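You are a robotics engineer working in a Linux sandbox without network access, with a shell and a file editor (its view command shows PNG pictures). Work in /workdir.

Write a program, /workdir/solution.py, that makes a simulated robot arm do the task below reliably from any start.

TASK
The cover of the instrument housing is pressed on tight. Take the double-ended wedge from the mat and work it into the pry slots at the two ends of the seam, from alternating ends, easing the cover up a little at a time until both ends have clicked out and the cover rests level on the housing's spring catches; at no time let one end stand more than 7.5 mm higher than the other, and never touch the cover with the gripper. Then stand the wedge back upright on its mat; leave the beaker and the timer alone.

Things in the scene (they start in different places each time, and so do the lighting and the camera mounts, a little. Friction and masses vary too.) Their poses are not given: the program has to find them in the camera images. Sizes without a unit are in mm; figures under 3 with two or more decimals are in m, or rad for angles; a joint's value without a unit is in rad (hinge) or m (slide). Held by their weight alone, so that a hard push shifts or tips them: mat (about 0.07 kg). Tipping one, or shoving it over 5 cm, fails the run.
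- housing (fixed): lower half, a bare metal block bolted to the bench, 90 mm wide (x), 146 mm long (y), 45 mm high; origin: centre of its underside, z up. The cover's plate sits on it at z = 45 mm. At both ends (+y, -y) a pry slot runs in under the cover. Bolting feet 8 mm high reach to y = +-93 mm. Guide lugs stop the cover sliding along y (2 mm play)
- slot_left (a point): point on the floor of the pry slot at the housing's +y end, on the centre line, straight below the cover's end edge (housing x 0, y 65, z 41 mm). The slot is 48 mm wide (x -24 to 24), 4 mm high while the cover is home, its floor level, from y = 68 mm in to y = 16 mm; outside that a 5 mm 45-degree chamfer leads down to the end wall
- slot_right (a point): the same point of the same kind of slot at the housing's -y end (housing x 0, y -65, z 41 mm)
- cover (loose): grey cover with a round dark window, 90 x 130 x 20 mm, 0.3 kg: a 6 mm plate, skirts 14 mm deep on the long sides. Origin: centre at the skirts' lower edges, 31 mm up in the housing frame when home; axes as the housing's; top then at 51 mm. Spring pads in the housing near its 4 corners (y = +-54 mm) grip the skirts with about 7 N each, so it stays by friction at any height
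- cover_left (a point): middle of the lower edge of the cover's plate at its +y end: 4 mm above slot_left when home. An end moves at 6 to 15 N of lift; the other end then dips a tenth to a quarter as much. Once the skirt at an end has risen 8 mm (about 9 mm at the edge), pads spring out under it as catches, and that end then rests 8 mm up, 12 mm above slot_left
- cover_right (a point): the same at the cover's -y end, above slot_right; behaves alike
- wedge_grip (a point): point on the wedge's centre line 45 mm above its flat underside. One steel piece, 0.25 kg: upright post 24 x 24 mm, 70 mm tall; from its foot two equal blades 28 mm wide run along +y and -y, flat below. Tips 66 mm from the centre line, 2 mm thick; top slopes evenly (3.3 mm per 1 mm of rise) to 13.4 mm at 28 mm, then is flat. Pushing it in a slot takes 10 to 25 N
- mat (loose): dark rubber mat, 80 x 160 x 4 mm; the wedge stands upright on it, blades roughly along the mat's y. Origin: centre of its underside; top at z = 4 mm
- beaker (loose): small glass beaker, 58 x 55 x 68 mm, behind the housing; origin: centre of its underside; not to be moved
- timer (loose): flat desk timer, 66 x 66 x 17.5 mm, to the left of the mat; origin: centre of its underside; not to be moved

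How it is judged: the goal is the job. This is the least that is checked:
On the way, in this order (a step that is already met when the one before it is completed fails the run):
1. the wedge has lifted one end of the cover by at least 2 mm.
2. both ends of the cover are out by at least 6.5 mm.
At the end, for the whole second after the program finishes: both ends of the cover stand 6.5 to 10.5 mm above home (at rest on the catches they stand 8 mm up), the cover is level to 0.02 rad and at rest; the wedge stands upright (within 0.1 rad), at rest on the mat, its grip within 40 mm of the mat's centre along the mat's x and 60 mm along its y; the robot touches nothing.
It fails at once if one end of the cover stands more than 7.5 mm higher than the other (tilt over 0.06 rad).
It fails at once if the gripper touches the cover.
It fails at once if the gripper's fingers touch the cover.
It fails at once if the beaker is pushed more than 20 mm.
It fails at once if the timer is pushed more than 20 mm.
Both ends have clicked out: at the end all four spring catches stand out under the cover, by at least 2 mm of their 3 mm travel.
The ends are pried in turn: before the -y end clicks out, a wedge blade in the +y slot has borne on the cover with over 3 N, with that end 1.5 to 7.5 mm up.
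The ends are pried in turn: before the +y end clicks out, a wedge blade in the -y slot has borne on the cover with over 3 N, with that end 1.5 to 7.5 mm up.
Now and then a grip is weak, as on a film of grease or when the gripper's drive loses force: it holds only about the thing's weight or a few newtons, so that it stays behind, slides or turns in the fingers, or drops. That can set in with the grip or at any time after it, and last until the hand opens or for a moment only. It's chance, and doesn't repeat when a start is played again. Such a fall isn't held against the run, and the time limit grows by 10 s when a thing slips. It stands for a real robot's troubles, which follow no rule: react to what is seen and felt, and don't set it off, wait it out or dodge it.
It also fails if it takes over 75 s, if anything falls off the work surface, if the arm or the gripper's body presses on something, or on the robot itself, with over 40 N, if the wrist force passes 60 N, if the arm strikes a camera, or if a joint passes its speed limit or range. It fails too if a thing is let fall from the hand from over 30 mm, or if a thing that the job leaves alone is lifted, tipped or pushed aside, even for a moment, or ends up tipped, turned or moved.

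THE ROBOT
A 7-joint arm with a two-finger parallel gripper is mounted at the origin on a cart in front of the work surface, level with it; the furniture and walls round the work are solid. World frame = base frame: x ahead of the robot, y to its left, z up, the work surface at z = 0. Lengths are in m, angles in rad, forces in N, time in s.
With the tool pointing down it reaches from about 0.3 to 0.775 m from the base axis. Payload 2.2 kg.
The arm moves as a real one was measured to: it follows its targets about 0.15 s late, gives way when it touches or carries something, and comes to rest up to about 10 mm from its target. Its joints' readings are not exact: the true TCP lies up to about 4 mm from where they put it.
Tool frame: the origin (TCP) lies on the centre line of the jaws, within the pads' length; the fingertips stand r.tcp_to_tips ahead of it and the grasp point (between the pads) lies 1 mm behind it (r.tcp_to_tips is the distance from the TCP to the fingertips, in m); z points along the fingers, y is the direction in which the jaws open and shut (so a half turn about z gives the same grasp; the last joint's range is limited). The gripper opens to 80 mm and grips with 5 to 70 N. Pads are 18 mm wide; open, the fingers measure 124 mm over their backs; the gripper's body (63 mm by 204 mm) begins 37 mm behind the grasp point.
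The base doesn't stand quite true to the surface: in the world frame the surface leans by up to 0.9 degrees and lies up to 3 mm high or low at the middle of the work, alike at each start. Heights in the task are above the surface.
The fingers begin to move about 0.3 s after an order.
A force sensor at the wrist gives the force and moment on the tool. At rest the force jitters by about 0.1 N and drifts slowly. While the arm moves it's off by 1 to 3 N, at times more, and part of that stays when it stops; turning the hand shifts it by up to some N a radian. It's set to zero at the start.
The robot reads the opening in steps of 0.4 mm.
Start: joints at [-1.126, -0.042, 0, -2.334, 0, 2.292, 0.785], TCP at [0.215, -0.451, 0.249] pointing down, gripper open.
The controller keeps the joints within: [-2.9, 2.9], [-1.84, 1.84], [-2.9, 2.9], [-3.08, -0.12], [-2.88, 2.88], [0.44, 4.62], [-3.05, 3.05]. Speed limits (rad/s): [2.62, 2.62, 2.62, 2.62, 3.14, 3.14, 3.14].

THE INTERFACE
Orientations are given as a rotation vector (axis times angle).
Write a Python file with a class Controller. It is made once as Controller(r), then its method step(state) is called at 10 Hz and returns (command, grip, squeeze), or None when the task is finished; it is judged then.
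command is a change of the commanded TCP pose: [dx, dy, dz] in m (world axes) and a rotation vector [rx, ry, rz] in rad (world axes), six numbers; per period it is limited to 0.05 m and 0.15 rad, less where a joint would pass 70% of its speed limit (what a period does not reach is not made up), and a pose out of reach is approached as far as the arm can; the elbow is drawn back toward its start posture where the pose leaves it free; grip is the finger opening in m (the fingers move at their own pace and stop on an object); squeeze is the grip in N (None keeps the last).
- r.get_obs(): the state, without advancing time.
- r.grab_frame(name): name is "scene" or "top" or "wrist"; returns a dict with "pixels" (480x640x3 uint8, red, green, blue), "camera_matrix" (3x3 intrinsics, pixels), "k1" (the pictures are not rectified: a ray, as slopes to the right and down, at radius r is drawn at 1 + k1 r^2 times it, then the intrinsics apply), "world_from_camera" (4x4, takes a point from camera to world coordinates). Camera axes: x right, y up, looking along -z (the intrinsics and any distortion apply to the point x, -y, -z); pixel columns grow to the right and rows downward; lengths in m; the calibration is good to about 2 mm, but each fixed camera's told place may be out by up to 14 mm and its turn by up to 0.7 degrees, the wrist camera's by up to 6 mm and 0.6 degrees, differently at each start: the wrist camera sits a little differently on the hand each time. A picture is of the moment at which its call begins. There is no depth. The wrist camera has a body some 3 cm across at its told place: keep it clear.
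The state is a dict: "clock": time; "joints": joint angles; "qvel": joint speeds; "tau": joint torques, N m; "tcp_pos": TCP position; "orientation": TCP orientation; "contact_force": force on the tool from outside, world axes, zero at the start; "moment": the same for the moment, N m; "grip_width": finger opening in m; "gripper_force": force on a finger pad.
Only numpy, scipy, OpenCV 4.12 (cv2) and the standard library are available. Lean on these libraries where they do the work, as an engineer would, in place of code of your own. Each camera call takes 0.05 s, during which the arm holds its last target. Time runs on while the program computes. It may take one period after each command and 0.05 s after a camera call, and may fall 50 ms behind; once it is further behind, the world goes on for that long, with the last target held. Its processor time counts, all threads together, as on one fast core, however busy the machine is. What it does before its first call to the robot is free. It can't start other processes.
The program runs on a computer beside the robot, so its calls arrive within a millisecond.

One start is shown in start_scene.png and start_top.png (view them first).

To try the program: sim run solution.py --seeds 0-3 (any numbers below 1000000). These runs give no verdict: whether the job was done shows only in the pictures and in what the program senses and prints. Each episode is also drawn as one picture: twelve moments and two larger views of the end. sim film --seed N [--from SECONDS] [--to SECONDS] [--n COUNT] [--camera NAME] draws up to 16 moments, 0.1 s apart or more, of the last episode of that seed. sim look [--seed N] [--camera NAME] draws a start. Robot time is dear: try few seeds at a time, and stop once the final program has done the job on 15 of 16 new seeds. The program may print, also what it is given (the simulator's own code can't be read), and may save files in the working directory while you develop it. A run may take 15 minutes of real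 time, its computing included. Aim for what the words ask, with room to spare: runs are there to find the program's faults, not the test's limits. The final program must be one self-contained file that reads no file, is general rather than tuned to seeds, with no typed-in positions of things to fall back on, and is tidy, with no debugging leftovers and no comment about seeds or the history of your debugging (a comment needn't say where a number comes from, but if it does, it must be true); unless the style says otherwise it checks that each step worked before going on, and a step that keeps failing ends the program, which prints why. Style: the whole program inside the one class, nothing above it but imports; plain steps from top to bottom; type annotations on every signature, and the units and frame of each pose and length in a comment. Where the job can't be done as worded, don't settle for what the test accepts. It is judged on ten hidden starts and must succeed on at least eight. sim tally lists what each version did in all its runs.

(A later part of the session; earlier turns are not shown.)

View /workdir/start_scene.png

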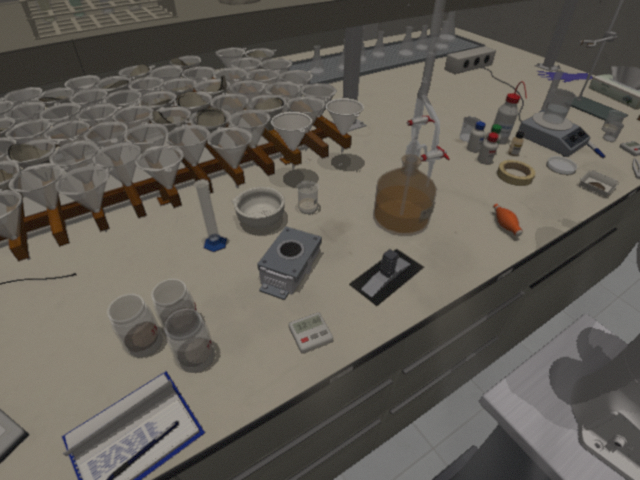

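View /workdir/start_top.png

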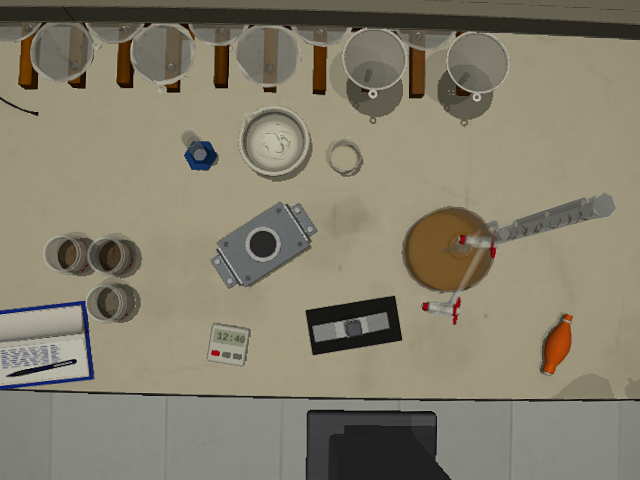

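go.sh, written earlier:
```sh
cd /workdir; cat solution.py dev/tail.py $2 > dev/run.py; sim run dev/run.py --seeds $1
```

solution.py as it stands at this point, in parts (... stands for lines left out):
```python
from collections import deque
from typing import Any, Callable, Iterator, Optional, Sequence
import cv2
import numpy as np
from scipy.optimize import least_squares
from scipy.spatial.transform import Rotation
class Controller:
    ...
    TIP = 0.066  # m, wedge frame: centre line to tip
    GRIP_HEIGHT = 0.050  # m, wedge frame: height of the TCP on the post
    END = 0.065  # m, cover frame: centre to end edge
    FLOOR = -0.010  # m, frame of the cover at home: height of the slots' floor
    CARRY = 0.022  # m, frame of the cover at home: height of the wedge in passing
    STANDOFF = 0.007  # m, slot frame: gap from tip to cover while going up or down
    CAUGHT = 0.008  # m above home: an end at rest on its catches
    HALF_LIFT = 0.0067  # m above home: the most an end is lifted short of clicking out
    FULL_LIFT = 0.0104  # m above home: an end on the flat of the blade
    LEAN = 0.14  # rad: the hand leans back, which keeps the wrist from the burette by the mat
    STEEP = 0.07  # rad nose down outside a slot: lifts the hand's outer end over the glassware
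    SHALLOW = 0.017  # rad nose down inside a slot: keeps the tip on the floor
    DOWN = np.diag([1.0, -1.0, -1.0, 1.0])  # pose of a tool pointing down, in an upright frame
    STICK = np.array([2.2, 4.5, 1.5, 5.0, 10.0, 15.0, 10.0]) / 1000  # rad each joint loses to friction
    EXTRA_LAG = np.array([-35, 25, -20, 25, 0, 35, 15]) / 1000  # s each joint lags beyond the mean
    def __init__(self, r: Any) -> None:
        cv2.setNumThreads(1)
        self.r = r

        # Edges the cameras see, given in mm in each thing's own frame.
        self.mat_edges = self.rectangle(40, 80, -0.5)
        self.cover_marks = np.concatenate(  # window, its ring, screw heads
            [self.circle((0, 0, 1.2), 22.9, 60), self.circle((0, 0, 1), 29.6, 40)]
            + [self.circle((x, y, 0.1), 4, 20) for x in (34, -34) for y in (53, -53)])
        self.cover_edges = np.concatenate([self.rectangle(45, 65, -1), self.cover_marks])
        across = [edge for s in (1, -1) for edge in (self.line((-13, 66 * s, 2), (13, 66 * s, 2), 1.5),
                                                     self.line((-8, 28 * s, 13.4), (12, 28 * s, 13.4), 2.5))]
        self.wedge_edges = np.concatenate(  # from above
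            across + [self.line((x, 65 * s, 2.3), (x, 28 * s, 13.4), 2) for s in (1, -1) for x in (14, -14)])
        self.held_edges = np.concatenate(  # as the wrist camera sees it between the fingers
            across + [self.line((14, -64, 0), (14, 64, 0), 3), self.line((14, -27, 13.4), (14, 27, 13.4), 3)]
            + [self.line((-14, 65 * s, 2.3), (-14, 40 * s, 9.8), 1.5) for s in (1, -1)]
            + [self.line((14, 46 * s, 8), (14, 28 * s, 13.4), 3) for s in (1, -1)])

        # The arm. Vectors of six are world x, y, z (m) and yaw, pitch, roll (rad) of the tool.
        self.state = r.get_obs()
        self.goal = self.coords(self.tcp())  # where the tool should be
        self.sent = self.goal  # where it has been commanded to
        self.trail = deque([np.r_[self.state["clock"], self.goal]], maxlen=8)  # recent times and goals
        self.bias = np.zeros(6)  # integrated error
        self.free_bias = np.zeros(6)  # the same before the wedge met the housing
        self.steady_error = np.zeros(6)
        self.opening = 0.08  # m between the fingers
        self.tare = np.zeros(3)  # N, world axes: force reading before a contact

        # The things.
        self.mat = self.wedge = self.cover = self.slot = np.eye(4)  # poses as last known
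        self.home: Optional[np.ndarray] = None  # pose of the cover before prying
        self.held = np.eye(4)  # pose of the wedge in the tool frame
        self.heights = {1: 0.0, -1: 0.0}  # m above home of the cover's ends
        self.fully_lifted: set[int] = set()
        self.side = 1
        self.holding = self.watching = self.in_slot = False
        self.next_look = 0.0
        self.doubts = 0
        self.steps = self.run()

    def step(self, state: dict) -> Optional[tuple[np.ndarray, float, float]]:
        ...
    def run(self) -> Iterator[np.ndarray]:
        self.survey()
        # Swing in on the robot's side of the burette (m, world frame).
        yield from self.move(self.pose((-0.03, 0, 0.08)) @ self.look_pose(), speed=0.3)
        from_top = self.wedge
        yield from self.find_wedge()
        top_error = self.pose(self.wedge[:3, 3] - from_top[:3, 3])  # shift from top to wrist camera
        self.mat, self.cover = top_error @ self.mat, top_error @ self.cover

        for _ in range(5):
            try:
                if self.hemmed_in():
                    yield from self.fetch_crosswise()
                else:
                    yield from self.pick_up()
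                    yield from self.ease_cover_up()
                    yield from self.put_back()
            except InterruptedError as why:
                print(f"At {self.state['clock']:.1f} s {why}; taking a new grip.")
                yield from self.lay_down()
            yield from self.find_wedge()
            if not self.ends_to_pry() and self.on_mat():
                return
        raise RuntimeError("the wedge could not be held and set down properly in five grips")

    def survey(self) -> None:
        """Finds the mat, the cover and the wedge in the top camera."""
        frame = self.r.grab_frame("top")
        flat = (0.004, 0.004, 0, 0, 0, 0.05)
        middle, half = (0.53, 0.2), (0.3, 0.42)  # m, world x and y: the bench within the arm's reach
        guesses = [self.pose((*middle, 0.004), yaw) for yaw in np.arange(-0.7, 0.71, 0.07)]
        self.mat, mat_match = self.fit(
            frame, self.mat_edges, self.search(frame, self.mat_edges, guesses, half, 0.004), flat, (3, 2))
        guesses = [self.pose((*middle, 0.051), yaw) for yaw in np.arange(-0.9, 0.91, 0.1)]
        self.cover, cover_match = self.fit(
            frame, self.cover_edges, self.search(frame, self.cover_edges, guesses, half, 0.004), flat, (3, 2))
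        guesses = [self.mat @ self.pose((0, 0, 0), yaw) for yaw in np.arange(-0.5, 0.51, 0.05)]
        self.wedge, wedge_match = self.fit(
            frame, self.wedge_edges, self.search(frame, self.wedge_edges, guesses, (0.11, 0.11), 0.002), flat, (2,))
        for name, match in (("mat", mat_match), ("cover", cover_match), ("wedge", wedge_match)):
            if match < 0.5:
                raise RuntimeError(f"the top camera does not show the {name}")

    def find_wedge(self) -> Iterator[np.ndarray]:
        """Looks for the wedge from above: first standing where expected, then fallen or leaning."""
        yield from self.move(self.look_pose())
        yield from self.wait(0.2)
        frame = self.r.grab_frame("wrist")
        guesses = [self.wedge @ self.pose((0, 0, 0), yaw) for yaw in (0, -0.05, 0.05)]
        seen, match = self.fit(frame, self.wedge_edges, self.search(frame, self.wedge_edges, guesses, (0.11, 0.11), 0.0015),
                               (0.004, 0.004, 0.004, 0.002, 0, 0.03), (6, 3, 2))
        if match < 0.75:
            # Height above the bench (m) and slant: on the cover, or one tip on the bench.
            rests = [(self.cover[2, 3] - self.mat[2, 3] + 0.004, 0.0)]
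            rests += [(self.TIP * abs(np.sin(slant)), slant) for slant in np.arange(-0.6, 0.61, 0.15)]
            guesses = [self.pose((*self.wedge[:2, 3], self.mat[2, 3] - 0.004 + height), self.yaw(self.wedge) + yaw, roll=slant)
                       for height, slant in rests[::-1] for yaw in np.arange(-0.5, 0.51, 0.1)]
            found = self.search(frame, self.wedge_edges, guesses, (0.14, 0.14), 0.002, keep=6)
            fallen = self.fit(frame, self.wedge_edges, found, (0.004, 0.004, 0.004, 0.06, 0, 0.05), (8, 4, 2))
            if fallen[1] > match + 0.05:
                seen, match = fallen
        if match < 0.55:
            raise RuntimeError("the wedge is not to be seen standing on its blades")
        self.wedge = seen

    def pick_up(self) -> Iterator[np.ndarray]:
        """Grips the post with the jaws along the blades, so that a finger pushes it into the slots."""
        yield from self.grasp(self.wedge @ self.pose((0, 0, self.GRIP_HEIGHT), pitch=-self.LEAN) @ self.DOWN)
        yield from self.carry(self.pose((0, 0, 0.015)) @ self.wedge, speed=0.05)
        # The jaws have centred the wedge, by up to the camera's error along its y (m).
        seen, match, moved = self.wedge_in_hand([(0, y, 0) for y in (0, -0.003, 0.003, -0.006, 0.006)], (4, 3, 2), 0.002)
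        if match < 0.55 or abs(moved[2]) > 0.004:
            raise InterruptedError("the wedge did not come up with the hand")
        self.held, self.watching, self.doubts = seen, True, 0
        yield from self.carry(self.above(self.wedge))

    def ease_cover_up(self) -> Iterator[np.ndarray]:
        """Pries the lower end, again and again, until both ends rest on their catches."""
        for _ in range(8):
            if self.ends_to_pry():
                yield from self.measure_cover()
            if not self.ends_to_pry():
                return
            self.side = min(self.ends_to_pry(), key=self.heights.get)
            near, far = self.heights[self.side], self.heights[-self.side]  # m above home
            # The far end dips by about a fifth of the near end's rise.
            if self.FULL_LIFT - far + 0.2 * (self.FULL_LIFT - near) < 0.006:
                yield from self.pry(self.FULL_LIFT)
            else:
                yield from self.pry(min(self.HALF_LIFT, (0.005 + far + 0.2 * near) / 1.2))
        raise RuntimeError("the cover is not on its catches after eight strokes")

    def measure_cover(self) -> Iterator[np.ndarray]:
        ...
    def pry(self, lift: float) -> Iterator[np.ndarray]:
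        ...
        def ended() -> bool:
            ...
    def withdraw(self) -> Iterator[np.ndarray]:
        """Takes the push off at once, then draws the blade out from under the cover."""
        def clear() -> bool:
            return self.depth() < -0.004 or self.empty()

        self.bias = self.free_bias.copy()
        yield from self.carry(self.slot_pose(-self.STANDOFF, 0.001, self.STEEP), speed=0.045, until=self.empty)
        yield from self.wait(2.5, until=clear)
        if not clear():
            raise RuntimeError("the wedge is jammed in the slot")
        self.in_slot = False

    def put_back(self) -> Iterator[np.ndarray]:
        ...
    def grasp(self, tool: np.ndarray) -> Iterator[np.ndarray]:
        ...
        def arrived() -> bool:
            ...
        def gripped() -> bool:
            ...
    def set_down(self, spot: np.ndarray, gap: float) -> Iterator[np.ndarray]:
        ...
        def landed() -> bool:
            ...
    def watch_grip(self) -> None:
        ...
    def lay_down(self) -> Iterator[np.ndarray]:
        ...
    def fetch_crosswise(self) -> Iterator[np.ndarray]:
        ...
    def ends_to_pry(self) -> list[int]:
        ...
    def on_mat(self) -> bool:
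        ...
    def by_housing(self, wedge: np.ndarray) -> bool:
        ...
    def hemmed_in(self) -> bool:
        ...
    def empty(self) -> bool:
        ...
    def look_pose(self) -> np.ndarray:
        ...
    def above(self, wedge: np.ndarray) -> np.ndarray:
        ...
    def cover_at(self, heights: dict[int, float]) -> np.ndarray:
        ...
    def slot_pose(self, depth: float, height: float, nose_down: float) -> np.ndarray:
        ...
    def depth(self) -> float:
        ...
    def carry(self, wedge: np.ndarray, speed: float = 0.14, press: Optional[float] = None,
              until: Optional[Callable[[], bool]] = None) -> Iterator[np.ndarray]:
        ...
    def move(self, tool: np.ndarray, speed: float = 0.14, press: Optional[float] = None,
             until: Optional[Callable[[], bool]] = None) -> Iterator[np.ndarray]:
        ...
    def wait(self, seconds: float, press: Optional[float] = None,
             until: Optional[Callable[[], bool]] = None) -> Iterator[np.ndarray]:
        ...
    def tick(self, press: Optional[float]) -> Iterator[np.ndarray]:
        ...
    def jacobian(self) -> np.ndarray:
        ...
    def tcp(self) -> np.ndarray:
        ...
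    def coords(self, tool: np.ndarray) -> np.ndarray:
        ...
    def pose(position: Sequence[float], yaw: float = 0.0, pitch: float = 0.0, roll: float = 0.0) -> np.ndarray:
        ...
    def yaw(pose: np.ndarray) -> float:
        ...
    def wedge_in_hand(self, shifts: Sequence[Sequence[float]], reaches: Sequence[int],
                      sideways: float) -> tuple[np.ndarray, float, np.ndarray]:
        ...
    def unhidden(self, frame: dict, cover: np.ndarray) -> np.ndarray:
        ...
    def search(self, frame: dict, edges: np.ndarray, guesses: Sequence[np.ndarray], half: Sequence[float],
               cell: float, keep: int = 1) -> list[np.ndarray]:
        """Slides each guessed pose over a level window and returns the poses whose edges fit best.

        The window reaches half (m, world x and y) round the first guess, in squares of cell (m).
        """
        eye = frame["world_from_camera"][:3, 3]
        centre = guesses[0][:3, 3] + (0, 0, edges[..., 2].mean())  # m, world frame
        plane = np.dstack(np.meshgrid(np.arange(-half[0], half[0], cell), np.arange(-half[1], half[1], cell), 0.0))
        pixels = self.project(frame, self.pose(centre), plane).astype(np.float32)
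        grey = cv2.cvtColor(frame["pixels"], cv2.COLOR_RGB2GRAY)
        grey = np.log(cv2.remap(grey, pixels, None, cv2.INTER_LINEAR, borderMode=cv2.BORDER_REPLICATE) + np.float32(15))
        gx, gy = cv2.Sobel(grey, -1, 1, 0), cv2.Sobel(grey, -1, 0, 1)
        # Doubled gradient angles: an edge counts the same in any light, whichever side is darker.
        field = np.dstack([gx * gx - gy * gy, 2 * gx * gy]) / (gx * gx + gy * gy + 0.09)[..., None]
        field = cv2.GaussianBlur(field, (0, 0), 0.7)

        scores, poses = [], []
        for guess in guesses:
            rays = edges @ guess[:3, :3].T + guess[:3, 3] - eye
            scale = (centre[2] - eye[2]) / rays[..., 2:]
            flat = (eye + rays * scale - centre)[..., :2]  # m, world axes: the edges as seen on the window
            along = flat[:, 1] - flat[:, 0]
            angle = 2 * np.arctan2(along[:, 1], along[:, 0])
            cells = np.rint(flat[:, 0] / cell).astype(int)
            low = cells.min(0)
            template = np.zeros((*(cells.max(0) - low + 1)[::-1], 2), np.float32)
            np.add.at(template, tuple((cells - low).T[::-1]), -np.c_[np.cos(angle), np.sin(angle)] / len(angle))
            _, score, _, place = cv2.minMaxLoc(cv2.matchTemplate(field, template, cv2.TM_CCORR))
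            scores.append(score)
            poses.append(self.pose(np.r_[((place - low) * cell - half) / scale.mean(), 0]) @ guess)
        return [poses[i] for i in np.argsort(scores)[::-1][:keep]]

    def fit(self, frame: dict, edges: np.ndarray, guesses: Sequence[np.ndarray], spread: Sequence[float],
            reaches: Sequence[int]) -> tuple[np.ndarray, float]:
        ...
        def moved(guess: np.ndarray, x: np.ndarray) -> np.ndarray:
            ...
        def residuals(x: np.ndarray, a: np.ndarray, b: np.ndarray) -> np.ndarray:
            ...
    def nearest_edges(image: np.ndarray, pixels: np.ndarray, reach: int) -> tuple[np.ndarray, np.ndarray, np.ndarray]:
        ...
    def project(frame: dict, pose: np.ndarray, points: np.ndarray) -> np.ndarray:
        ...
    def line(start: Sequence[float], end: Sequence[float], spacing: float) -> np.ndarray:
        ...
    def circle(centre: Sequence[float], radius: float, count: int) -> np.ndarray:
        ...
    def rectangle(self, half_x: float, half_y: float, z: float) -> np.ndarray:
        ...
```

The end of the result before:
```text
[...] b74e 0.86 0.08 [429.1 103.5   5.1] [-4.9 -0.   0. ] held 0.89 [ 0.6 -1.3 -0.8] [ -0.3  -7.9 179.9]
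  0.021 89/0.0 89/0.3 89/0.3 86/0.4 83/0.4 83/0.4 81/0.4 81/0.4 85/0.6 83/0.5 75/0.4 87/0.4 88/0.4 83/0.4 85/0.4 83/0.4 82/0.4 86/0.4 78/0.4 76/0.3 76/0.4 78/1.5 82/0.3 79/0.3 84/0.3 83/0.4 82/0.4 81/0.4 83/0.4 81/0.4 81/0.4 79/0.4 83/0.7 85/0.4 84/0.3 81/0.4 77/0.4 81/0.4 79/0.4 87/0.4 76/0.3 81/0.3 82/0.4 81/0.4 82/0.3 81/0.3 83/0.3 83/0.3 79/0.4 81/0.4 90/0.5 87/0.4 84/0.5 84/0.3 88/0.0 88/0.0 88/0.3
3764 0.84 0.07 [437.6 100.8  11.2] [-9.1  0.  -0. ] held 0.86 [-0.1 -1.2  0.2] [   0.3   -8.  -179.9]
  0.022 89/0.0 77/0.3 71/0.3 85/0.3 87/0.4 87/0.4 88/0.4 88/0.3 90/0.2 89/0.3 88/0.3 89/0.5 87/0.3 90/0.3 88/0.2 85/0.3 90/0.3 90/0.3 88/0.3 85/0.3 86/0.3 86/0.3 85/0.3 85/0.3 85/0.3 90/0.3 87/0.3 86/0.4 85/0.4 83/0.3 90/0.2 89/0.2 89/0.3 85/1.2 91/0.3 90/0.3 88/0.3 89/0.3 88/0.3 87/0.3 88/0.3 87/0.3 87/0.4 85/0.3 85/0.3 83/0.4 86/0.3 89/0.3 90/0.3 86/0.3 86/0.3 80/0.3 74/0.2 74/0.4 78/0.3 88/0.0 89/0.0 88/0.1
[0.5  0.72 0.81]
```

```bash
cd /workdir; python3 - <<'E'
s=open('solution.py').read()
s=s.replace('''            if self.ends_to_pry():
                yield from self.measure_cover()
''','''            yield from self.measure_cover()
''')
s=s.replace('''                    yield from self.ease_cover_up()
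''','''                    if self.ends_to_pry():
                        yield from self.ease_cover_up()
''')
s=s.replace("            if match < 0.5:\n                raise RuntimeError(f\"the top","            if match < 0.3:\n                raise RuntimeError(f\"the top")
open('solution.py','w').write(s)
E
bash dev/go.sh 2-4
```

```text
seed 2: ran (53.88 s, 0.78 s of it while the program computed)
  peaks (forces smoothed over 0.04 s; joint_speed as a share of its limit): {'wrist_N': 18.25, 'joint_speed': 0.31}
  printed:
       4.0 f1 run/find_wedge q=0.85 [432.5 120.1   6.4] [-7.7 -0.  -0.1] d [-0.2  0.2  2.4]
       7.2 f2 pick_up/wedge_in_hand q=0.85 [433.2 118.4  12.3] [-8.1 -0.2  0.2] d [-0.  -0.7 -1.1]
    At 9.4 s the +y end is -0.0 mm up, the -y end -0.0 mm.
    At 18.8 s the +y end is -0.0 mm up, the -y end 4.3 mm.
    At 28.1 s the +y end is 6.1 mm up, the -y end 3.2 mm.
    At 37.6 s the +y end is 5.0 mm up, the -y end 8.7 mm.
    At 46.9 s the +y end is 8.1 mm up, the -y end 8.0 mm.
       52.5 f57 run/find_wedge q=0.94 [433.8 122.4   6.4] [-12.1   0.   -0.1] d [0.1 0.5 0. ]
    Done: the cover rests on its catches and the wedge stands on its mat.
    saved f8eb 52.5
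seed 3: ran (52.49 s, 0.49 s of it while the program computed)
  peaks (forces smoothed over 0.04 s; joint_speed as a share of its limit): {'wrist_N': 17.23, 'joint_speed': 0.32}
  printed:
       3.5 f1 run/find_wedge q=0.96 [443.8  80.3   9. ] [16.4 -0.   0. ] d [ 1.  -1.2  5. ]
       6.8 f2 pick_up/wedge_in_hand q=0.85 [444.2  79.   11.4] [16.1 -0.2  0.1] d [-0.2 -0.2 -0. ]
    At 9.2 s the +y end is 0.0 mm up, the -y end -0.0 mm.
    At 18.0 s the +y end is 0.9 mm up, the -y end 3.8 mm.
    At 26.8 s the +y end is 6.7 mm up, the -y end 3.1 mm.
    At 36.1 s the +y end is 6.1 mm up, the -y end 8.0 mm.
    At 45.4 s the +y end is 8.4 mm up, the -y end 8.1 mm.
       51.1 f57 run/find_wedge q=0.97 [445.   86.2   9.1] [0.4 0.  0.1] d [ 0.5 -0.4  0.2]
    Done: the cover rests on its catches and the wedge stands on its mat.
    saved 1b06 51.1
seed 4: ran (54.27 s, 0.37 s of it while the program computed)
  peaks (forces smoothed over 0.04 s; joint_speed as a share of its limit): {'wrist_N': 18.43, 'joint_speed': 0.32}
  printed:
       3.7 f1 run/find_wedge q=0.96 [446.8 117.1   1.4] [-4.9 -0.   0. ] d [ 0.3 -1.2 -2.6]
       7.2 f2 pick_up/wedge_in_hand q=0.80 [448.8 116.1   7.2] [-4.9 -0.2  0.3] d [ 1.  -0.2  0.3]
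    At 9.6 s the +y end is -0.0 mm up, the -y end 0.0 mm.
    At 19.6 s the +y end is 4.0 mm up, the -y end -0.4 mm.
    At 28.6 s the +y end is 3.0 mm up, the -y end 6.2 mm.
    At 38.0 s the +y end is 8.3 mm up, the -y end 5.0 mm.
    At 47.3 s the +y end is 7.8 mm up, the -y end 8.1 mm.
       52.9 f57 run/find_wedge q=0.97 [447.  117.    1.6] [-1.3 -0.   0. ] d [-0.5 -0.1  0.2]
    Done: the cover rests on its catches and the wedge stands on its mat.
    saved 9748 52.9
seed 2 drawn, picture: /workdir/pics/film_17_2.png
seed 3 drawn, picture: /workdir/pics/film_17_3.png
seed 4 drawn, picture: /workdir/pics/film_17_4.png
3 run
```

```bash
cd /workdir; python3 -m dev.lg f8eb 10.6 17.2 | cut -c1-72; python3 -m dev.lg 1b06 29 34.6 2| cut -c1-72; python3 - <<'E'
s=open('/workdir/solution.py').read()
s=s.replace("self.wedge, speed=0.05)\n","self.wedge, speed=0.05)\n        yield from self.wait(0.2)\n")
open('/workdir/solution.py','w').write(s)
E
cat > dev/inj.sh <<'E'
# usage: inj.sh seed 'condition' mode
cd /workdir; cat > dev/inj.py <<P

_B2 = Controller
class Controller(_B2):
    _t0 = None; _over = False; _n = 0; _was = False
    def step(s, st):
        out = super().step(st)
        if out is None: return None
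        s._n += s.in_slot and not s._was; s._was = s.in_slot
        t = st['clock']; n = s._n; W = np.linalg.inv(s.cover) @ s.tcp() @ s.held; x, y, z = W[:3, 3] * 1e3; d = s.depth() * 1e3
        if s._t0 is None and s.holding and ($2): s._t0 = t; print('INJECT', '%.1f' % t, W[:3, 3] * 1e3)
        if s._t0 is not None and not s._over:
            if out[1] > .05: s._over = True
            elif '$3' == 'weak': return out[0], out[1], 5.
            elif t < s._t0 + .55: return out[0], .028, 70.
        return out
P
bash dev/go.sh $1 dev/inj.py
E
bash dev/inj.sh 5 'n==2 and d>12' weak; bash dev/inj.sh 6 'n==1 and not s.in_slot' drop
```

```text
10.60 x -6.0 d  11.8 z 33.5 ypr [ 0.1  0.2 -2.8] F [ 0.1  0.2 -2.3] M [ 
10.70 x -2.9 d   0.6 z 32.8 ypr [-0.1  0.1 -3.1] F [ 1.1  1.1 -2.4] M [ 
10.85 x  0.6 d  -6.5 z 32.4 ypr [-0.2 -0.1 -3.4] F [-0.  -0.4 -2.3] M [ 
10.95 x  1.8 d  -6.4 z 34.0 ypr [-0.2 -0.2 -3.4] F [-0.1  0.5 -1.9] M [ 
11.10 x  2.4 d  -6.2 z 34.4 ypr [-0.2 -0.2 -3.4] F [-0.2  0.8 -2.3] M [1
11.20 x  2.3 d  -5.9 z 34.1 ypr [-0.2 -0.2 -3.4] F [ 0.3  0.9 -1.3] M [1
11.35 x  0.1 d  -5.2 z 29.2 ypr [-0.1  0.2 -3.4] F [-0.5  0.6 -2.4] M [1
11.45 x -2.2 d  -4.9 z 23.5 ypr [ 0.   0.7 -3.4] F [ 0.1  0.6 -1.5] M [ 
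11.55 x -3.5 d  -4.8 z 16.7 ypr [ 0.1  0.9 -3.4] F [ 0.1  0.7 -1.8] M [ 
11.65 x -3.6 d  -5.2 z 10.5 ypr [ 0.2  0.9 -3.5] F [-0.3  0.4 -2.7] M [1
11.75 x -3.0 d  -5.8 z  6.0 ypr [ 0.3  0.8 -3.6] F [ 0.4  0.9 -2.2] M [1
11.90 x -1.8 d  -6.2 z  3.0 ypr [ 0.3  0.6 -3.7] F [-0.2  0.6 -2.3] M [ 
12.00 x -0.8 d  -6.3 z  3.4 ypr [ 0.3  0.5 -3.7] F [-0.   0.6 -1.9] M [1
12.10 x  0.5 d  -6.4 z  4.2 ypr [ 0.3  0.3 -3.8] F [0. 0. 0.] M [1.8 2.9
12.20 x  1.0 d  -6.6 z  4.5 ypr [ 0.2  0.2 -3.9] F [-0.3 -0.1  0. ] M [ 
12.30 x  1.1 d  -6.5 z  4.5 ypr [ 0.2  0.2 -3.9] F [-0.3 -0.1  0.2] M [1
12.40 x  1.3 d  -5.6 z  4.5 ypr [ 0.1  0.2 -3.9] F [-0.2 -0.1  0.4] M [1
12.50 x  1.5 d  -3.9 z  4.5 ypr [ 0.   0.2 -3.9] F [-0.4 -1.  -0.2] M [1
12.60 x  1.7 d  -1.6 z  4.6 ypr [ 0.   0.2 -4. ] F [-0.8 -0.4 -0.2] M [ 
12.70 x  1.6 d  -0.2 z  4.4 ypr [-0.   0.2 -4. ] F [-0.3 -1.4  1.5] M [-
12.80 x  1.5 d  -0.2 z  4.2 ypr [-0.1  0.2 -4.1] F [ 0.2 -0.7  0.6] M [ 
12.90 x  1.0 d  -0.2 z  3.7 ypr [-0.1  0.2 -4.1] F [-0.1 -0.5  0.6] M [ 
13.00 x -0.4 d   0.3 z  1.9 ypr [-0.   0.3 -4. ] F [-0.3 -0.5  0.1] M [ 
13.10 x -0.7 d   0.7 z  0.8 ypr [-0.   0.2 -4. ] F [-2.6 -1.4  6.6] M [0
13.20 x -0.6 d   0.7 z  0.8 ypr [-0.   0.2 -4. ] F [-2.8 -1.5  6.3] M [0
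13.30 x -0.6 d   0.7 z  0.8 ypr [ 0.   0.1 -4.1] F [-3.6 -1.6  6.8] M [0
13.40 x -0.5 d   0.7 z  0.8 ypr [ 0.   0.1 -4.1] F [-3.7 -2.2  6.9] M [-
13.50 x -0.5 d   0.7 z  0.8 ypr [ 0.   0.1 -4.1] F [-3.6 -2.1  6.6] M [-
13.60 x -0.5 d   0.7 z  0.8 ypr [ 0.   0.1 -4.1] F [-4.  -2.3  6.7] M [-
13.70 x -0.1 d   1.1 z  1.0 ypr [ 0.   0.  -4.1] F [-1.5 -2.   2.8] M [-
13.80 x  0.2 d   3.3 z  1.1 ypr [ 0.2 -0.1 -4. ] F [-0.6 -1.2  1.3] M [ 
13.90 x  0.3 d   6.0 z  1.1 ypr [ 0.4 -0.1 -3.9] F [-0.1 -3.5  1.6] M [-
14.00 x  0.3 d   6.2 z  1.1 ypr [ 0.3 -0.1 -3.8] F [-1.1 -5.7  3. ] M [-
14.10 x  0.4 d   6.6 z  1.1 ypr [-0.  -0.1 -3.6] F [-0.7 -7.9  3.7] M [-
14.20 x  0.5 d   7.0 z  1.2 ypr [-0.5 -0.1 -3.2] F [-1.3 -9.9  3.7] M [-
14.30 x  0.4 d   7.5 z  1.2 ypr [-0.8 -0.1 -2.8] F [  0.1 -11.1   2.8] M
14.40 x  0.3 d   7.8 z  1.3 ypr [-0.9 -0.  -2.4] F [  0.3 -13.3   2. ] M
14.50 x  0.2 d   8.2 z  1.4 ypr [-0.9  0.  -2. ] F [  1.1 -14.4   1.4] M
14.60 x  0.0 d   8.5 z  1.4 ypr [-0.8  0.  -1.6] F [  1.7 -14.5   0.9] M
14.70 x -0.1 d   8.9 z  1.4 ypr [-0.7  0.  -1.3] F [  1.6 -15.5   1.1] M
14.80 x -0.3 d   9.5 z  1.4 ypr [-0.4 -0.  -1.1] F [  1.1 -16.3   0.9] M
14.90 x -0.6 d  10.5 z  1.4 ypr [-0.2 -0.1 -1. ] F [  1.1 -17.    2. ] M
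15.00 x -0.8 d  11.4 z  1.4 ypr [ 0.  -0.1 -0.9] F [  0.7 -17.2   2.4] M
15.10 x -0.9 d  12.3 z  1.4 ypr [ 0.1 -0.1 -0.9] F [  0.1 -17.    3.1] M
15.20 x -1.1 d  13.2 z  1.3 ypr [ 0.2 -0.1 -0.8] F [  0.9 -17.5   3.2] M
15.30 x -1.2 d  14.3 z  1.4 ypr [ 0.3 -0.1 -0.8] F [  0.3 -18.3   3.9] M
15.40 x -1.3 d  15.2 z  1.3 ypr [ 0.4 -0.1 -0.8] F [  0.4 -18.    3.9] M
15.50 x -1.3 d  16.2 z  1.4 ypr [ 0.5 -0.1 -0.8] F [  0.  -17.9   3.9] M
15.60 x -1.5 d  17.7 z  1.4 ypr [ 0.6 -0.1 -0.8] F [ -0.4 -18.2   3.6] M
15.70 x -1.6 d  19.6 z  1.4 ypr [ 0.7 -0.1 -0.8] F [  0.3 -17.9   3.7] M
15.80 x -1.5 d  21.5 z  1.4 ypr [ 0.8 -0.1 -0.7] F [  0.1 -17.5   3.8] M
15.90 x -1.4 d  22.5 z  1.4 ypr [ 0.6 -0.1 -0.7] F [  0.1 -13.4   1.9] M
16.00 x -1.2 d  21.4 z  0.9 ypr [ 0.4 -0.1 -0.9] F [-1.6  0.7  3.5] M [7
16.10 x -1.0 d  21.2 z  0.8 ypr [ 0.4 -0.1 -1.1] F [-3.3  2.3  4.9] M [1
16.20 x -1.0 d  21.0 z  0.7 ypr [ 0.4 -0.1 -1.3] F [-4.   4.6  5. ] M [1
16.30 x -0.9 d  20.7 z  0.7 ypr [ 0.4 -0.1 -1.5] F [-4.1  7.6  4.9] M [2
16.40 x -0.7 d  20.3 z  0.6 ypr [ 0.4 -0.1 -1.6] F [-3.9  9.5  4.8] M [2
16.50 x  1.4 d  12.3 z  1.4 ypr [ 0.2 -0.3 -2.4] F [0.2 0.3 0.1] M [3.1 
16.60 x  2.2 d  -3.9 z  1.1 ypr [-0.2 -0.4 -3.5] F [-0.4 -2.4  0.6] M [-
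16.70 x  2.0 d -11.9 z -0.0 ypr [-0.3 -0.3 -4.1] F [-0.8 -1.   0.4] M [ 
16.80 x  1.5 d -11.8 z -1.3 ypr [-0.3 -0.2 -4.3] F [-0.9 -0.4 -0.2] M [ 
16.95 x  2.3 d  -9.1 z -0.8 ypr [-0.1 -0.3 -4.3] F [-0.2 -0.  -0.1] M [2
17.05 x  3.6 d  -8.8 z  1.0 ypr [-0.1 -0.2 -4.3] F [-0.1  0.3 -0.5] M [2
17.15 x  5.0 d  -9.2 z  6.2 ypr [-0.2 -0.2 -4.4] F [-0.8  0.5 -0.7] M [2
29.04 x -1.5 d  -6.7 z 10.6 ypr [-0.1  0.5 -3.8] F [-0.4 -0.  -0.4] M [ 
29.29 x -0.8 d  -7.1 z  2.4 ypr [ 0.1  0.4 -4. ] F [-0.5  0.1 -0.6] M [1
29.49 x  0.3 d  -7.3 z  3.2 ypr [ 0.1  0.3 -4. ] F [ 0.3 -0.1 -0.3] M [1
29.69 x  0.8 d  -6.0 z  3.3 ypr [ 0.2  0.3 -4. ] F [ 0.3 -0.3 -0.4] M [ 
29.89 x  2.2 d  -2.7 z  3.5 ypr [ 0.2  0.1 -3.9] F [ 0.5 -1.2 -0.6] M [ 
30.09 x  2.5 d  -0.1 z  3.2 ypr [ 0.1  0.1 -3.8] F [ 0.4 -0.4 -0.2] M [2
30.29 x -0.1 d   0.6 z  0.6 ypr [ 0.1  0.3 -3.8] F [-0.7 -0.6 -0.6] M [ 
30.49 x  0.1 d   0.5 z  0.1 ypr [ 0.1  0.1 -4. ] F [-1.9 -0.9  6.1] M [3
30.69 x  0.2 d   0.5 z  0.2 ypr [ 0.2  0.1 -4. ] F [-2.4 -1.2  5.4] M [2
30.89 x  0.2 d   0.7 z  0.3 ypr [-0.   0.1 -4. ] F [-1.4 -2.6  4.2] M [-
31.09 x  1.3 d   3.8 z  0.4 ypr [-0.4 -0.1 -3.8] F [ 0.1 -2.6  3.1] M [-
31.29 x  2.2 d   8.3 z  0.3 ypr [-0.3 -0.1 -3.6] F [ 0.6 -2.8  4. ] M [-
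31.49 x  1.6 d  12.6 z  0.3 ypr [-0.  -0.1 -3.4] F [ 0.8 -2.5  3.9] M [-
31.69 x  1.1 d  14.3 z  0.3 ypr [ 0.1 -0.1 -3.4] F [ 1.8 -6.5  4.1] M [-
31.89 x  0.8 d  15.1 z  0.4 ypr [ 0.1 -0.1 -3.3] F [  2.4 -11.1   3.6] M
32.09 x  0.5 d  15.8 z  0.4 ypr [ 0.1 -0.1 -3.2] F [  2.8 -16.    3.5] M
32.29 x -0.4 d  19.0 z  0.5 ypr [-0.2 -0.1 -2.6] F [  2.4 -17.2   4.2] M
32.49 x -2.0 d  27.5 z  0.5 ypr [-0.4 -0.  -1.6] F [  1.3 -17.3   3.2] M
32.69 x -3.3 d  42.0 z  0.5 ypr [-0.4  0.1 -0.4] F [ 1.5 -4.9  2.4] M [-
32.89 x -3.3 d  47.8 z  0.5 ypr [-0.  0. -0.] F [-1.   2.6  0.2] M [8.9 
33.09 x -0.0 d  38.7 z  0.3 ypr [ 0.1 -0.2 -0.9] F [-0.4  2.8  2.6] M [1
33.29 x  1.5 d  27.6 z  0.3 ypr [ 0.  -0.3 -1.7] F [0.  1.  3.3] M [7.  
33.49 x  1.7 d  15.1 z  0.3 ypr [-0.1 -0.3 -2.7] F [-0.6  1.2  3.3] M [7
33.69 x  1.6 d   4.8 z  0.3 ypr [-0.1 -0.3 -3.4] F [1.2 2.  2. ] M [7.4 
33.89 x  1.3 d  -3.8 z  0.3 ypr [-0.1 -0.3 -4.1] F [ 0.2  0.4 -0.5] M [2
34.09 x -0.6 d  -8.9 z -2.8 ypr [-0.2 -0.  -4.4] F [ 0.  -0.9 -1.2] M [ 
34.34 x  2.0 d  -9.7 z  0.3 ypr [-0.2 -0.  -4.4] F [ 0.5 -0.4 -1.8] M [ 
34.54 x  4.7 d -10.6 z 14.5 ypr [-0.3 -0.  -4.4] F [ 0.7 -0.7 -0.6] M [ 
seed 5: ran (69.24 s, 0.34 s of it while the program computed)
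  peaks (forces smoothed over 0.04 s; joint_speed as a share of its limit): {'wrist_N': 17.0, 'joint_speed': 0.34}
  printed:
       0.0 f0 run/survey q=0.75 [582.1 283.7  51. ] [20.5  0.   0. ] d [ 0.  -0.3  0. ]
       3.7 f1 run/find_wedge q=0.92 [438.3 152.3   3.1] [ 2.6  0.  -0.1] d [-0.2 -0.6 -0.9]
       7.3 f2 pick_up/wedge_in_hand q=0.86 [440.6 152.7  13.5] [ 2.1 -0.6  0.3] d [ 0.5 -1.4  0.5]
    At 9.7 s the +y end is -0.0 mm up, the -y end -0.0 mm.
    At 18.6 s the +y end is 0.2 mm up, the -y end 4.4 mm.
    INJECT 23.8 [  1.6 115.9 -15.1]
    At 23.9 s the grip gave way; taking a new grip.
       25.0 f25 lay_down/wedge_in_hand q=0.85 [541.4 409.4  42.9] [20.7 -0.1  3.1] d [ 0.3 -0.8 -0.3]
       30.4 f26 run/find_wedge q=0.90 [578.  307.2  52.5] [20.3  0.  -1. ] d [-0.6  1.1 -3.3]
       33.5 f27 pick_up/wedge_in_hand q=0.86 [582.8 308.6  62.2] [20.  -0.8 -0.6] d [ 0.3 -1.   0.7]
    At 34.6 s the +y end is 3.1 mm up, the -y end 3.1 mm.
    At 43.6 s the +y end is 6.3 mm up, the -y end 2.7 mm.
    At 53.0 s the +y end is 4.9 mm up, the -y end 8.4 mm.
    At 62.2 s the +y end is 8.2 mm up, the -y end 7.8 mm.
       67.8 f69 run/find_wedge q=0.97 [438.3 146.8   3.6] [-9.8 -0.  -0. ] d [0.1 0.5 0.5]
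    Done: the cover rests on its catches and the wedge stands on its mat.
    saved 8a03 67.8
seed 5 drawn, picture: /workdir/pics/film_18_5.png
1 run
seed 6: ran (21.43 s, 1.33 s of it while the program computed)
  peaks (forces smoothed over 0.04 s; joint_speed as a share of its limit): {'wrist_N': 14.45, 'joint_speed': 0.33}
  printed:
       3.7 f1 run/find_wedge q=0.84 [435.1  90.1  11.3] [22.1 -0.  -0.1] d [1.  2.8 7.3]
       7.2 f2 pick_up/wedge_in_hand q=0.83 [438.   87.1  20.1] [21.8 -0.5 -0.2] d [-0.8 -1.6 -0.8]
    At 9.8 s the +y end is 0.0 mm up, the -y end 0.0 mm.
    INJECT 16.5 [  1.2 138.6 -12.7]
    At 16.9 s the grip gave way; taking a new grip.
       16.9 f16 lay_down/wedge_in_hand q=0.90 [523.4 380.8  46.1] [22.9 -0.   3.5] d [-0.3 -1.  -6.2]
       19.4 f17 run/find_wedge q=0.48 [536.2 342.1  62.1] [19.4  0.1  0.4] d [ 0.1 -0.5  2.4]
       19.4 f17 run/find_wedge q=0.46 [538.4 343.   62.8] [21.8 -0.  -0.4] d [-0.7  0.1  3.8]
    Stopped: the wedge is not to be seen standing on its blades.
    saved 32cc 19.4
seed 6 drawn, picture: /workdir/pics/film_19_6.png
1 run
```

```bash
cd /workdir; sim film --seed 6 --from 16.6 --to 18.1 --n 12 --camera scene; python3 -m dev.fr 32cc 15 16 17; python3 -m dev.lg 32cc 16.3 18 | cut -c1-72,130-
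```

View /workdir/m.png

View /workdir/pics/part_2_6.png

```text
picture: /workdir/pics/part_2_6.png
16.30 x  1.4 d   0.8 z -0.1 ypr [-0.1 -0.3  2.8] F [-1.5 -0.4 -0.5] M [-
16.40 x  0.6 d  -5.7 z -0.3 ypr [-0.1 -0.2  3.4] F [-0.   0.3 -0. ] M [-
16.50 x  0.1 d  -8.2 z -0.6 ypr [-0.1 -0.1  3.8] F [-0.4  0.8 -0.6] M [-
16.60 x  0.0 d  -8.3 z -0.8 ypr [-0.1 -0.1  3.9] F [-0.1  0.1 -0.7] M [-
16.75 x -0.1 d  -7.1 z -1.0 ypr [-0.1  0.   4. ] F [-0.3 -0.3 -0.9] M [-
16.85 x  0.4 d  -6.6 z -4.7 ypr [-0.3 -0.   3.6] F [0.5 0.8 1.7] M [-0.9
17.00 x  3.1 d -10.0 z  8.2 ypr [-0.2 -0.2  3.9] F [-1.4  0.4  1.6] M [ 
17.10 x  4.4 d  -9.6 z 17.1 ypr [-0.2 -0.4  3.9] F [-1.   0.3  3.7] M [-
17.20 x  5.8 d  -9.1 z 25.0 ypr [-0.3 -0.6  3.9] F [-0.2 -0.   2.5] M [-
17.30 x  5.5 d  -9.0 z 30.3 ypr [-0.3 -0.5  3.9] F [-0.7  0.9  3.2] M [-
17.40 x  4.7 d  -8.8 z 31.0 ypr [-0.3 -0.3  3.9] F [0.2 1.2 2. ] M [-0.5
17.50 x  3.8 d  -6.9 z 29.8 ypr [-0.1 -0.2  3.8] F [0.7 1.4 1.9] M [ 0.2
17.60 x  4.4 d   0.1 z 29.0 ypr [ 0.1 -0.1  3.7] F [-0.8  0.9  2.5] M [ 
17.70 x  5.2 d  14.2 z 27.5 ypr [0.1 0.  3.5] F [0.7 0.5 1.4] M [-0.5  3
17.80 x  4.7 d  28.1 z 25.6 ypr [-0.2  0.3  3.2] F [0. 0. 0.] M [-2.5  2
17.90 x  3.9 d  31.8 z 24.7 ypr [-0.4  0.4  3.2] F [-0.7  1.   0.3] M [-0
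18.00 x  3.7 d  30.0 z 25.3 ypr [-0.2  0.4  3.2] F [-0.9  2.1 -0. ] M [-.4 0
```

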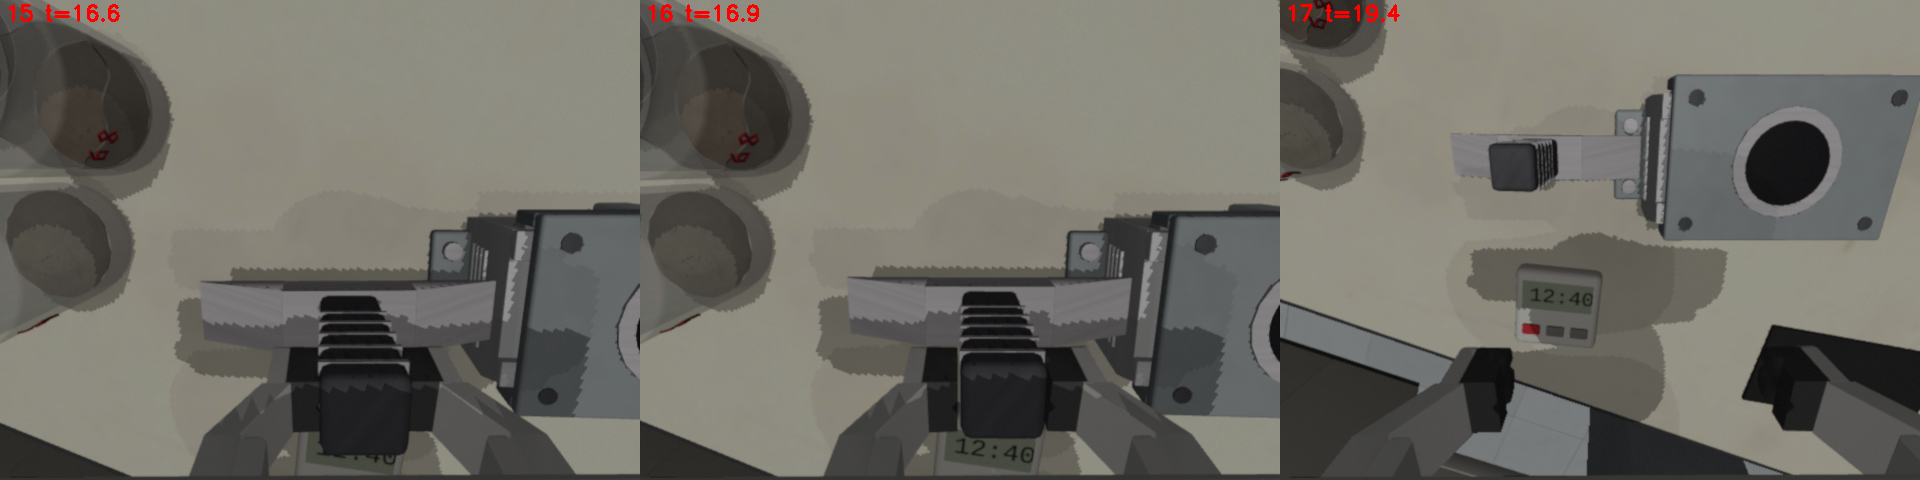

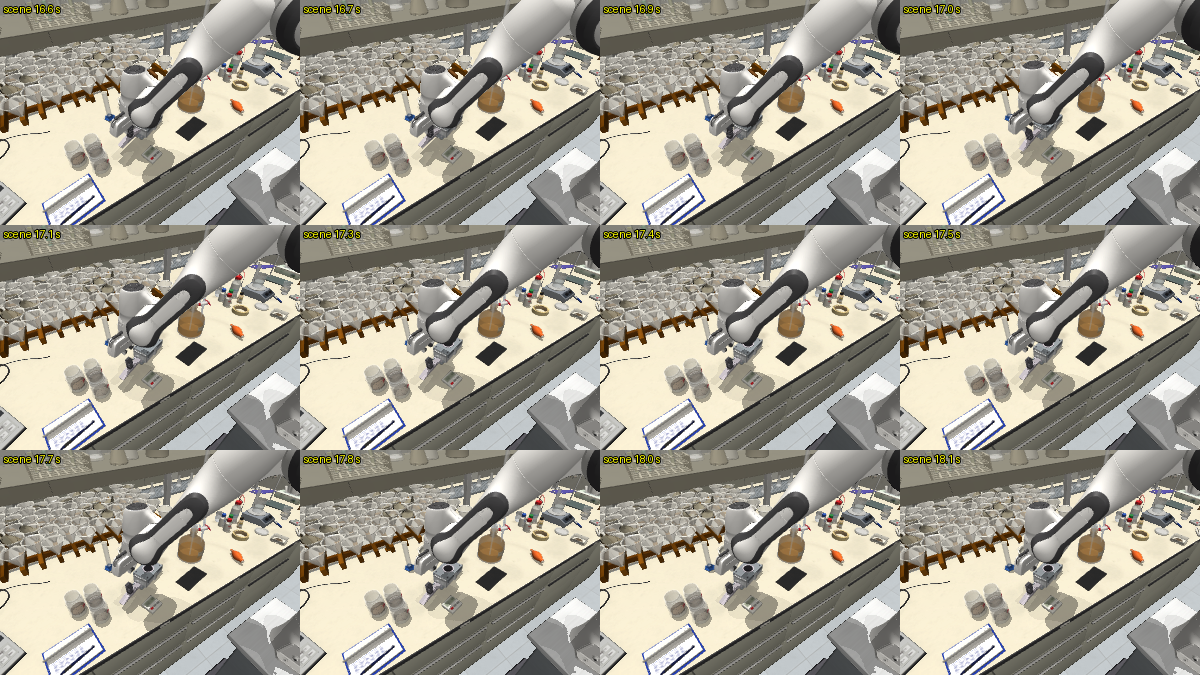

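```bash
cd /workdir; cat > dev/t10.py <<'E'
from dev.u import *; from solution import Controller as C
import time,sys
np.set_printoptions(precision=1)
class r:
    def get_obs(): return r.f['obs']
    def grab_frame(n): return r.f
log,fr,n=load('32cc'); r.f=fr[0]; c=C(r); f=fr[17]; W=n[-2][5]; eul=lambda T:R.from_matrix(T[:3,:3]).as_euler('ZYX',degrees=True)
for h,sl in [(0,0),(.004,-.07),(.01,-.15),(.01,.15)]:
  for y in (-.1,0,.05,.1):
    g=c.search(f,c.wedge_edges,[c.pose((*W[:2,3],.0073+h),c.yaw(W)+y,roll=sl)],(.14,.14),.002)
    T,q=c.fit(f,c.wedge_edges,g,(0.004, 0.004, 0.004, 0.06, 0, 0.05), (8, 4, 2)); print(h,sl,y,g[0][:3,3]*1e3,T[:3,3]*1e3,eul(T),round(q,2))
im=cv2.resize(f['pixels'],None,fx=3,fy=3,interpolation=cv2.INTER_CUBIC)
T,q=c.fit(f,c.wedge_edges,c.search(f,c.wedge_edges,[c.pose((.523,.381,.011),np.radians(23),roll=-.07)],(.09,.09),.002),(0.004, 0.004, 0.004, 0.06, 0, 0.05), (8, 4, 2)); print(T[:3,3],eul(T),q)
for p in c.project(f,T,c.wedge_edges[:,0])*3+1: cv2.circle(im,tuple(np.rint(p).astype(int)),1,(255,0,0),-1)
save('m.png',im[200:800,400:1400])
E
python3 -m dev.t10
```

View /workdir/m.png

```text
0 0 -0.1 [478.3 290.2   7.3] [479.6 294.6   9.3] [18.6  0.4 -8.6] 0.33
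0 0 0 [482.3 292.2   7.3] [482.1 295.8   9.1] [23.   0.3 -8.4] 0.39
0 0 0.05 [480.3 292.2   7.3] [481.9 295.7   9. ] [23.3  0.1 -8.2] 0.38
0 0 0.1 [454.3 282.2   7.3] [454.6 284.   11.1] [24.4 -0.  -3.6] 0.39
0.004 -0.07 -0.1 [480.3 294.2  11.3] [479.4 294.5   9.4] [18.8  0.6 -8.5] 0.35
0.004 -0.07 0 [482.3 294.2  11.3] [482.1 295.8   9.1] [23.   0.4 -8.4] 0.4
0.004 -0.07 0.05 [480.3 294.2  11.3] [482.1 295.8   9.1] [23.2  0.1 -8.3] 0.37
0.004 -0.07 0.1 [454.3 284.2  11.3] [455.  284.5  11.7] [24.6 -0.  -4.1] 0.4
0.01 -0.15 -0.1 [424.4 378.1  17.3] [412.4 379.9  -4.4] [ 3.1 -0.3  5.6] 0.42
0.01 -0.15 0 [484.3 298.2  17.3] [482.  295.8   9.1] [23.1  0.5 -8.4] 0.37
0.01 -0.15 0.05 [482.3 298.2  17.3] [482.  295.8   9.2] [23.4  0.2 -8.4] 0.37
0.01 -0.15 0.1 [466.3 318.2  17.3] [463.8 318.5   7.7] [27.   0.2 -2.6] 0.38
0.01 0.15 -0.1 [482.3 292.2  17.3] [484.2 292.6  18.3] [13.3  0.1  6.3] 0.28
0.01 0.15 0 [486.3 294.2  17.3] [486.3 293.7  16. ] [17.6  0.2  5.9] 0.4
0.01 0.15 0.05 [526.3 264.2  17.3] [526.3 264.5  21. ] [19.6  0.4 10.1] 0.32
0.01 0.15 0.1 [464.3 326.2  17.3] [464.7 327.1  20.1] [22.2  0.5 10.5] 0.24
[0.5 0.4 0. ] [22.7 -0.  -5.4] 0.7380952380952381
```

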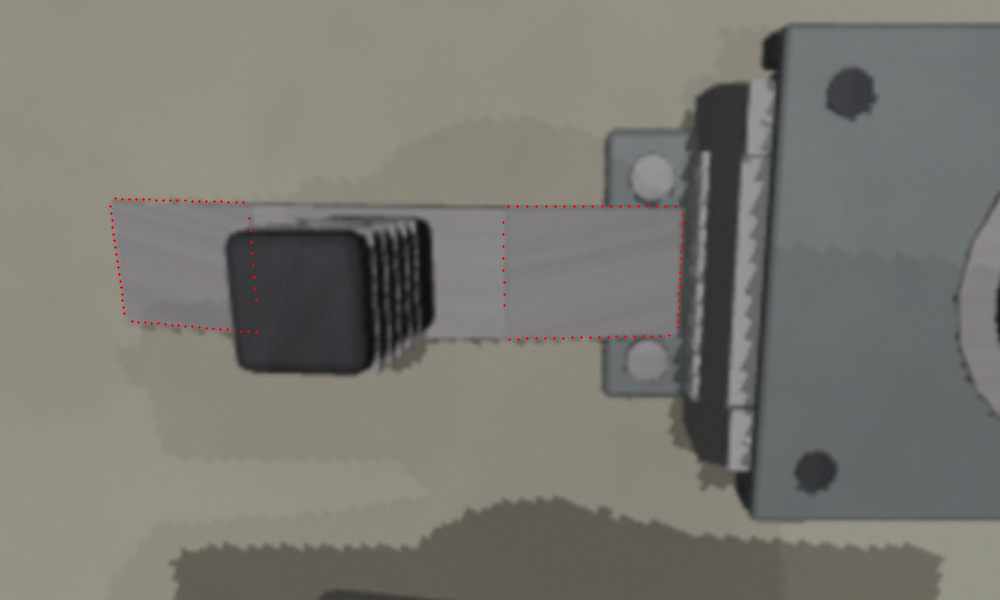

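```bash
cd /workdir; python3 - <<'E'
s=open('solution.py').read()
a=s.index('        grey = cv2.cvtColor'); b=s.index('        field = cv2.GaussianBlur(field')
s=s[:a]+'''        image = np.log(cv2.remap(frame["pixels"], pixels, None, cv2.INTER_LINEAR, borderMode=cv2.BORDER_REPLICATE) + np.float32(15))
        gx, gy = cv2.Sobel(image, -1, 1, 0), cv2.Sobel(image, -1, 0, 1)
        # Doubled gradient angles: an edge counts the same in any light, whichever side is darker.
        field = np.dstack([(gx * gx - gy * gy).sum(2), (2 * gx * gy).sum(2)]) / ((gx * gx + gy * gy).sum(2, keepdims=True) + 0.06)
'''+s[b:]
s=s.replace('''        self.held_edges = np''','''        self.fallen_edges = np.concatenate([self.wedge_edges] + 2 * [self.rectangle(11.7, 11.7, 69)])  # with the post's top
        self.held_edges = np''',1)
s=s.replace('''            found = self.search(frame, self.wedge_edges, guesses, (0.14, 0.14), 0.002, keep=6)
            fallen = self.fit(frame, self.wedge_edges, found, (0.004, 0.004, 0.004, 0.06, 0, 0.05), (8, 4, 2))
            if fallen[1] > match + 0.05:
                seen, match = fallen
''','''            found = self.search(frame, self.fallen_edges, guesses, (0.1, 0.135), 0.002, keep=6)
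            fallen = self.fit(frame, self.fallen_edges, found, (0.004, 0.004, 0.004, 0.06, 0, 0.05), (6, 4, 2))
            if fallen[1] > match:
                seen, match = fallen
''')
s=s.replace("np.arange(-0.6, 0.61, 0.15)]","np.arange(-0.6, 0.61, 0.1)]").replace("for yaw in np.arange(-0.5, 0.51, 0.1)]\n            found","for yaw in np.arange(-0.4, 0.41, 0.1)]\n            found")
s=s.replace('''        yield from self.carry(self.slot_pose(-self.STANDOFF, 0.001, self.STEEP), speed=0.045, until=self.empty)
''','''        yield from self.carry(self.slot_pose(min(self.depth(), 0.004), 0.001, self.SHALLOW), speed=0.055, until=self.empty)
        yield from self.carry(self.slot_pose(-self.STANDOFF, 0.001, self.STEEP), speed=0.045, until=self.empty)
''')
open('solution.py','w').write(s)
E
cat > dev/t10.py <<'E'
from dev.u import *; from solution import Controller as C
import time,sys
np.set_printoptions(precision=1)
class r:
    def get_obs(): return r.f['obs']
    def grab_frame(n): return r.f
log,fr,n=load(sys.argv[1]); r.f=fr[0]; c=C(r); c.survey(); i=int(sys.argv[2]); r.f=f=fr[i]; eul=lambda T:R.from_matrix(T[:3,:3]).as_euler('ZYX',degrees=True)
l=[l for l in log if l['clock']<=f['obs']['clock']][-1]; c.cover=l['cover']; c.mat[2,3]=n[3][5][2,3]
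k=[j for j,l in enumerate(log) if l['clock']<f['obs']['clock'] and l['opening']==0][-1]; W=tool(log[k])@log[k]['held']; c.wedge=c.cover.copy(); c.wedge[:2,3]=W[:2,3]
c.move=c.wait=lambda *a:iter(()); F=c.fit
def fit(f,e,g,*a):
    for x in g: T,q=F(f,e,[x],*a); print(x[:3,3]*1e3,eul(x),'->',T[:3,3]*1e3,eul(T),round(q,2))
    return F(f,e,g,*a)
c.fit=fit; t=time.process_time(); list(c.find_wedge()); print(time.process_time()-t)
im=cv2.resize(f['pixels'],None,fx=2,fy=2,interpolation=cv2.INTER_CUBIC)
for p in c.project(f,c.wedge,c.fallen_edges[:,0])*2+.5: cv2.circle(im,tuple(np.rint(p).astype(int)),1,(255,0,0),-1)
save('m.png',im)
E
python3 -m dev.t10 32cc 17; sed -i "s/for k in \[.*\]:/for k in ['3dc5','7749','194f','b74e','3764']:/; s/print('  %.3f'.*/pass/" dev/t9.py; python3 -m dev.t9
```

```text
[536.5 341.9  59. ] [20.4  0.1  1.7] -> [536.5 342.2  62.2] [19.   0.1  0.7] 0.52
[521.7 385.2  13.9] [23.2 -0.  -5.7] -> [521.5 385.    9.5] [22.6 -0.1 -3.8] 0.82
[524.3 380.1  20.4] [ 23.2   0.  -11.5] -> [523.9 382.1  24.5] [23.5  0.  -8.9] 0.52
[521.2 383.5   7.3] [23.2  0.  -0. ] -> [521.4 384.4   6.6] [22.2 -0.  -0.2] 0.63
[453.2 311.1  20.4] [ 17.5   0.  -11.5] -> [453.3 313.   19.7] [ 14.3  -0.6 -11.2] 0.22
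[485.7 298.2   7.3] [17.5  0.  -0. ] -> [486.1 298.2  19.7] [19.  -0.   0.6] 0.28
[487.2 300.3  13.9] [17.5  0.   5.7] -> [479.5 298.    3.5] [17.6 -0.   6.3] 0.28
1.8445281219999998
3dc5 0.99 0.09 [436.7  84.7   7.5] [-0. -0.  0.] held 0.88 [ 0.2  2.9 -0.5] [   0.    -7.8 -179.8]
7749 0.91 0.09 [439.6  88.9   8.3] [ 2.9  0.  -0.5] held 0.89 [ 0.3 -1.   0.4] [ -0.2  -7.9 179.7]
194f 1.15 0.12 [457.4 109.    8.3] [12.8  0.  -0. ] held 0.84 [-0.4 -0.3 -0.2] [  0.4  -7.9 179.9]
b74e 1.02 0.10 [429.1 103.5   5.1] [-4.9 -0.   0. ] held 0.89 [ 0.6 -1.3 -0.8] [ -0.3  -7.9 179.9]
3764 0.90 0.07 [437.6 100.8  11.2] [-9.1  0.  -0. ] held 0.86 [-0.1 -1.2  0.2] [   0.3   -8.  -179.9]
[0.5  0.72 0.81]
```

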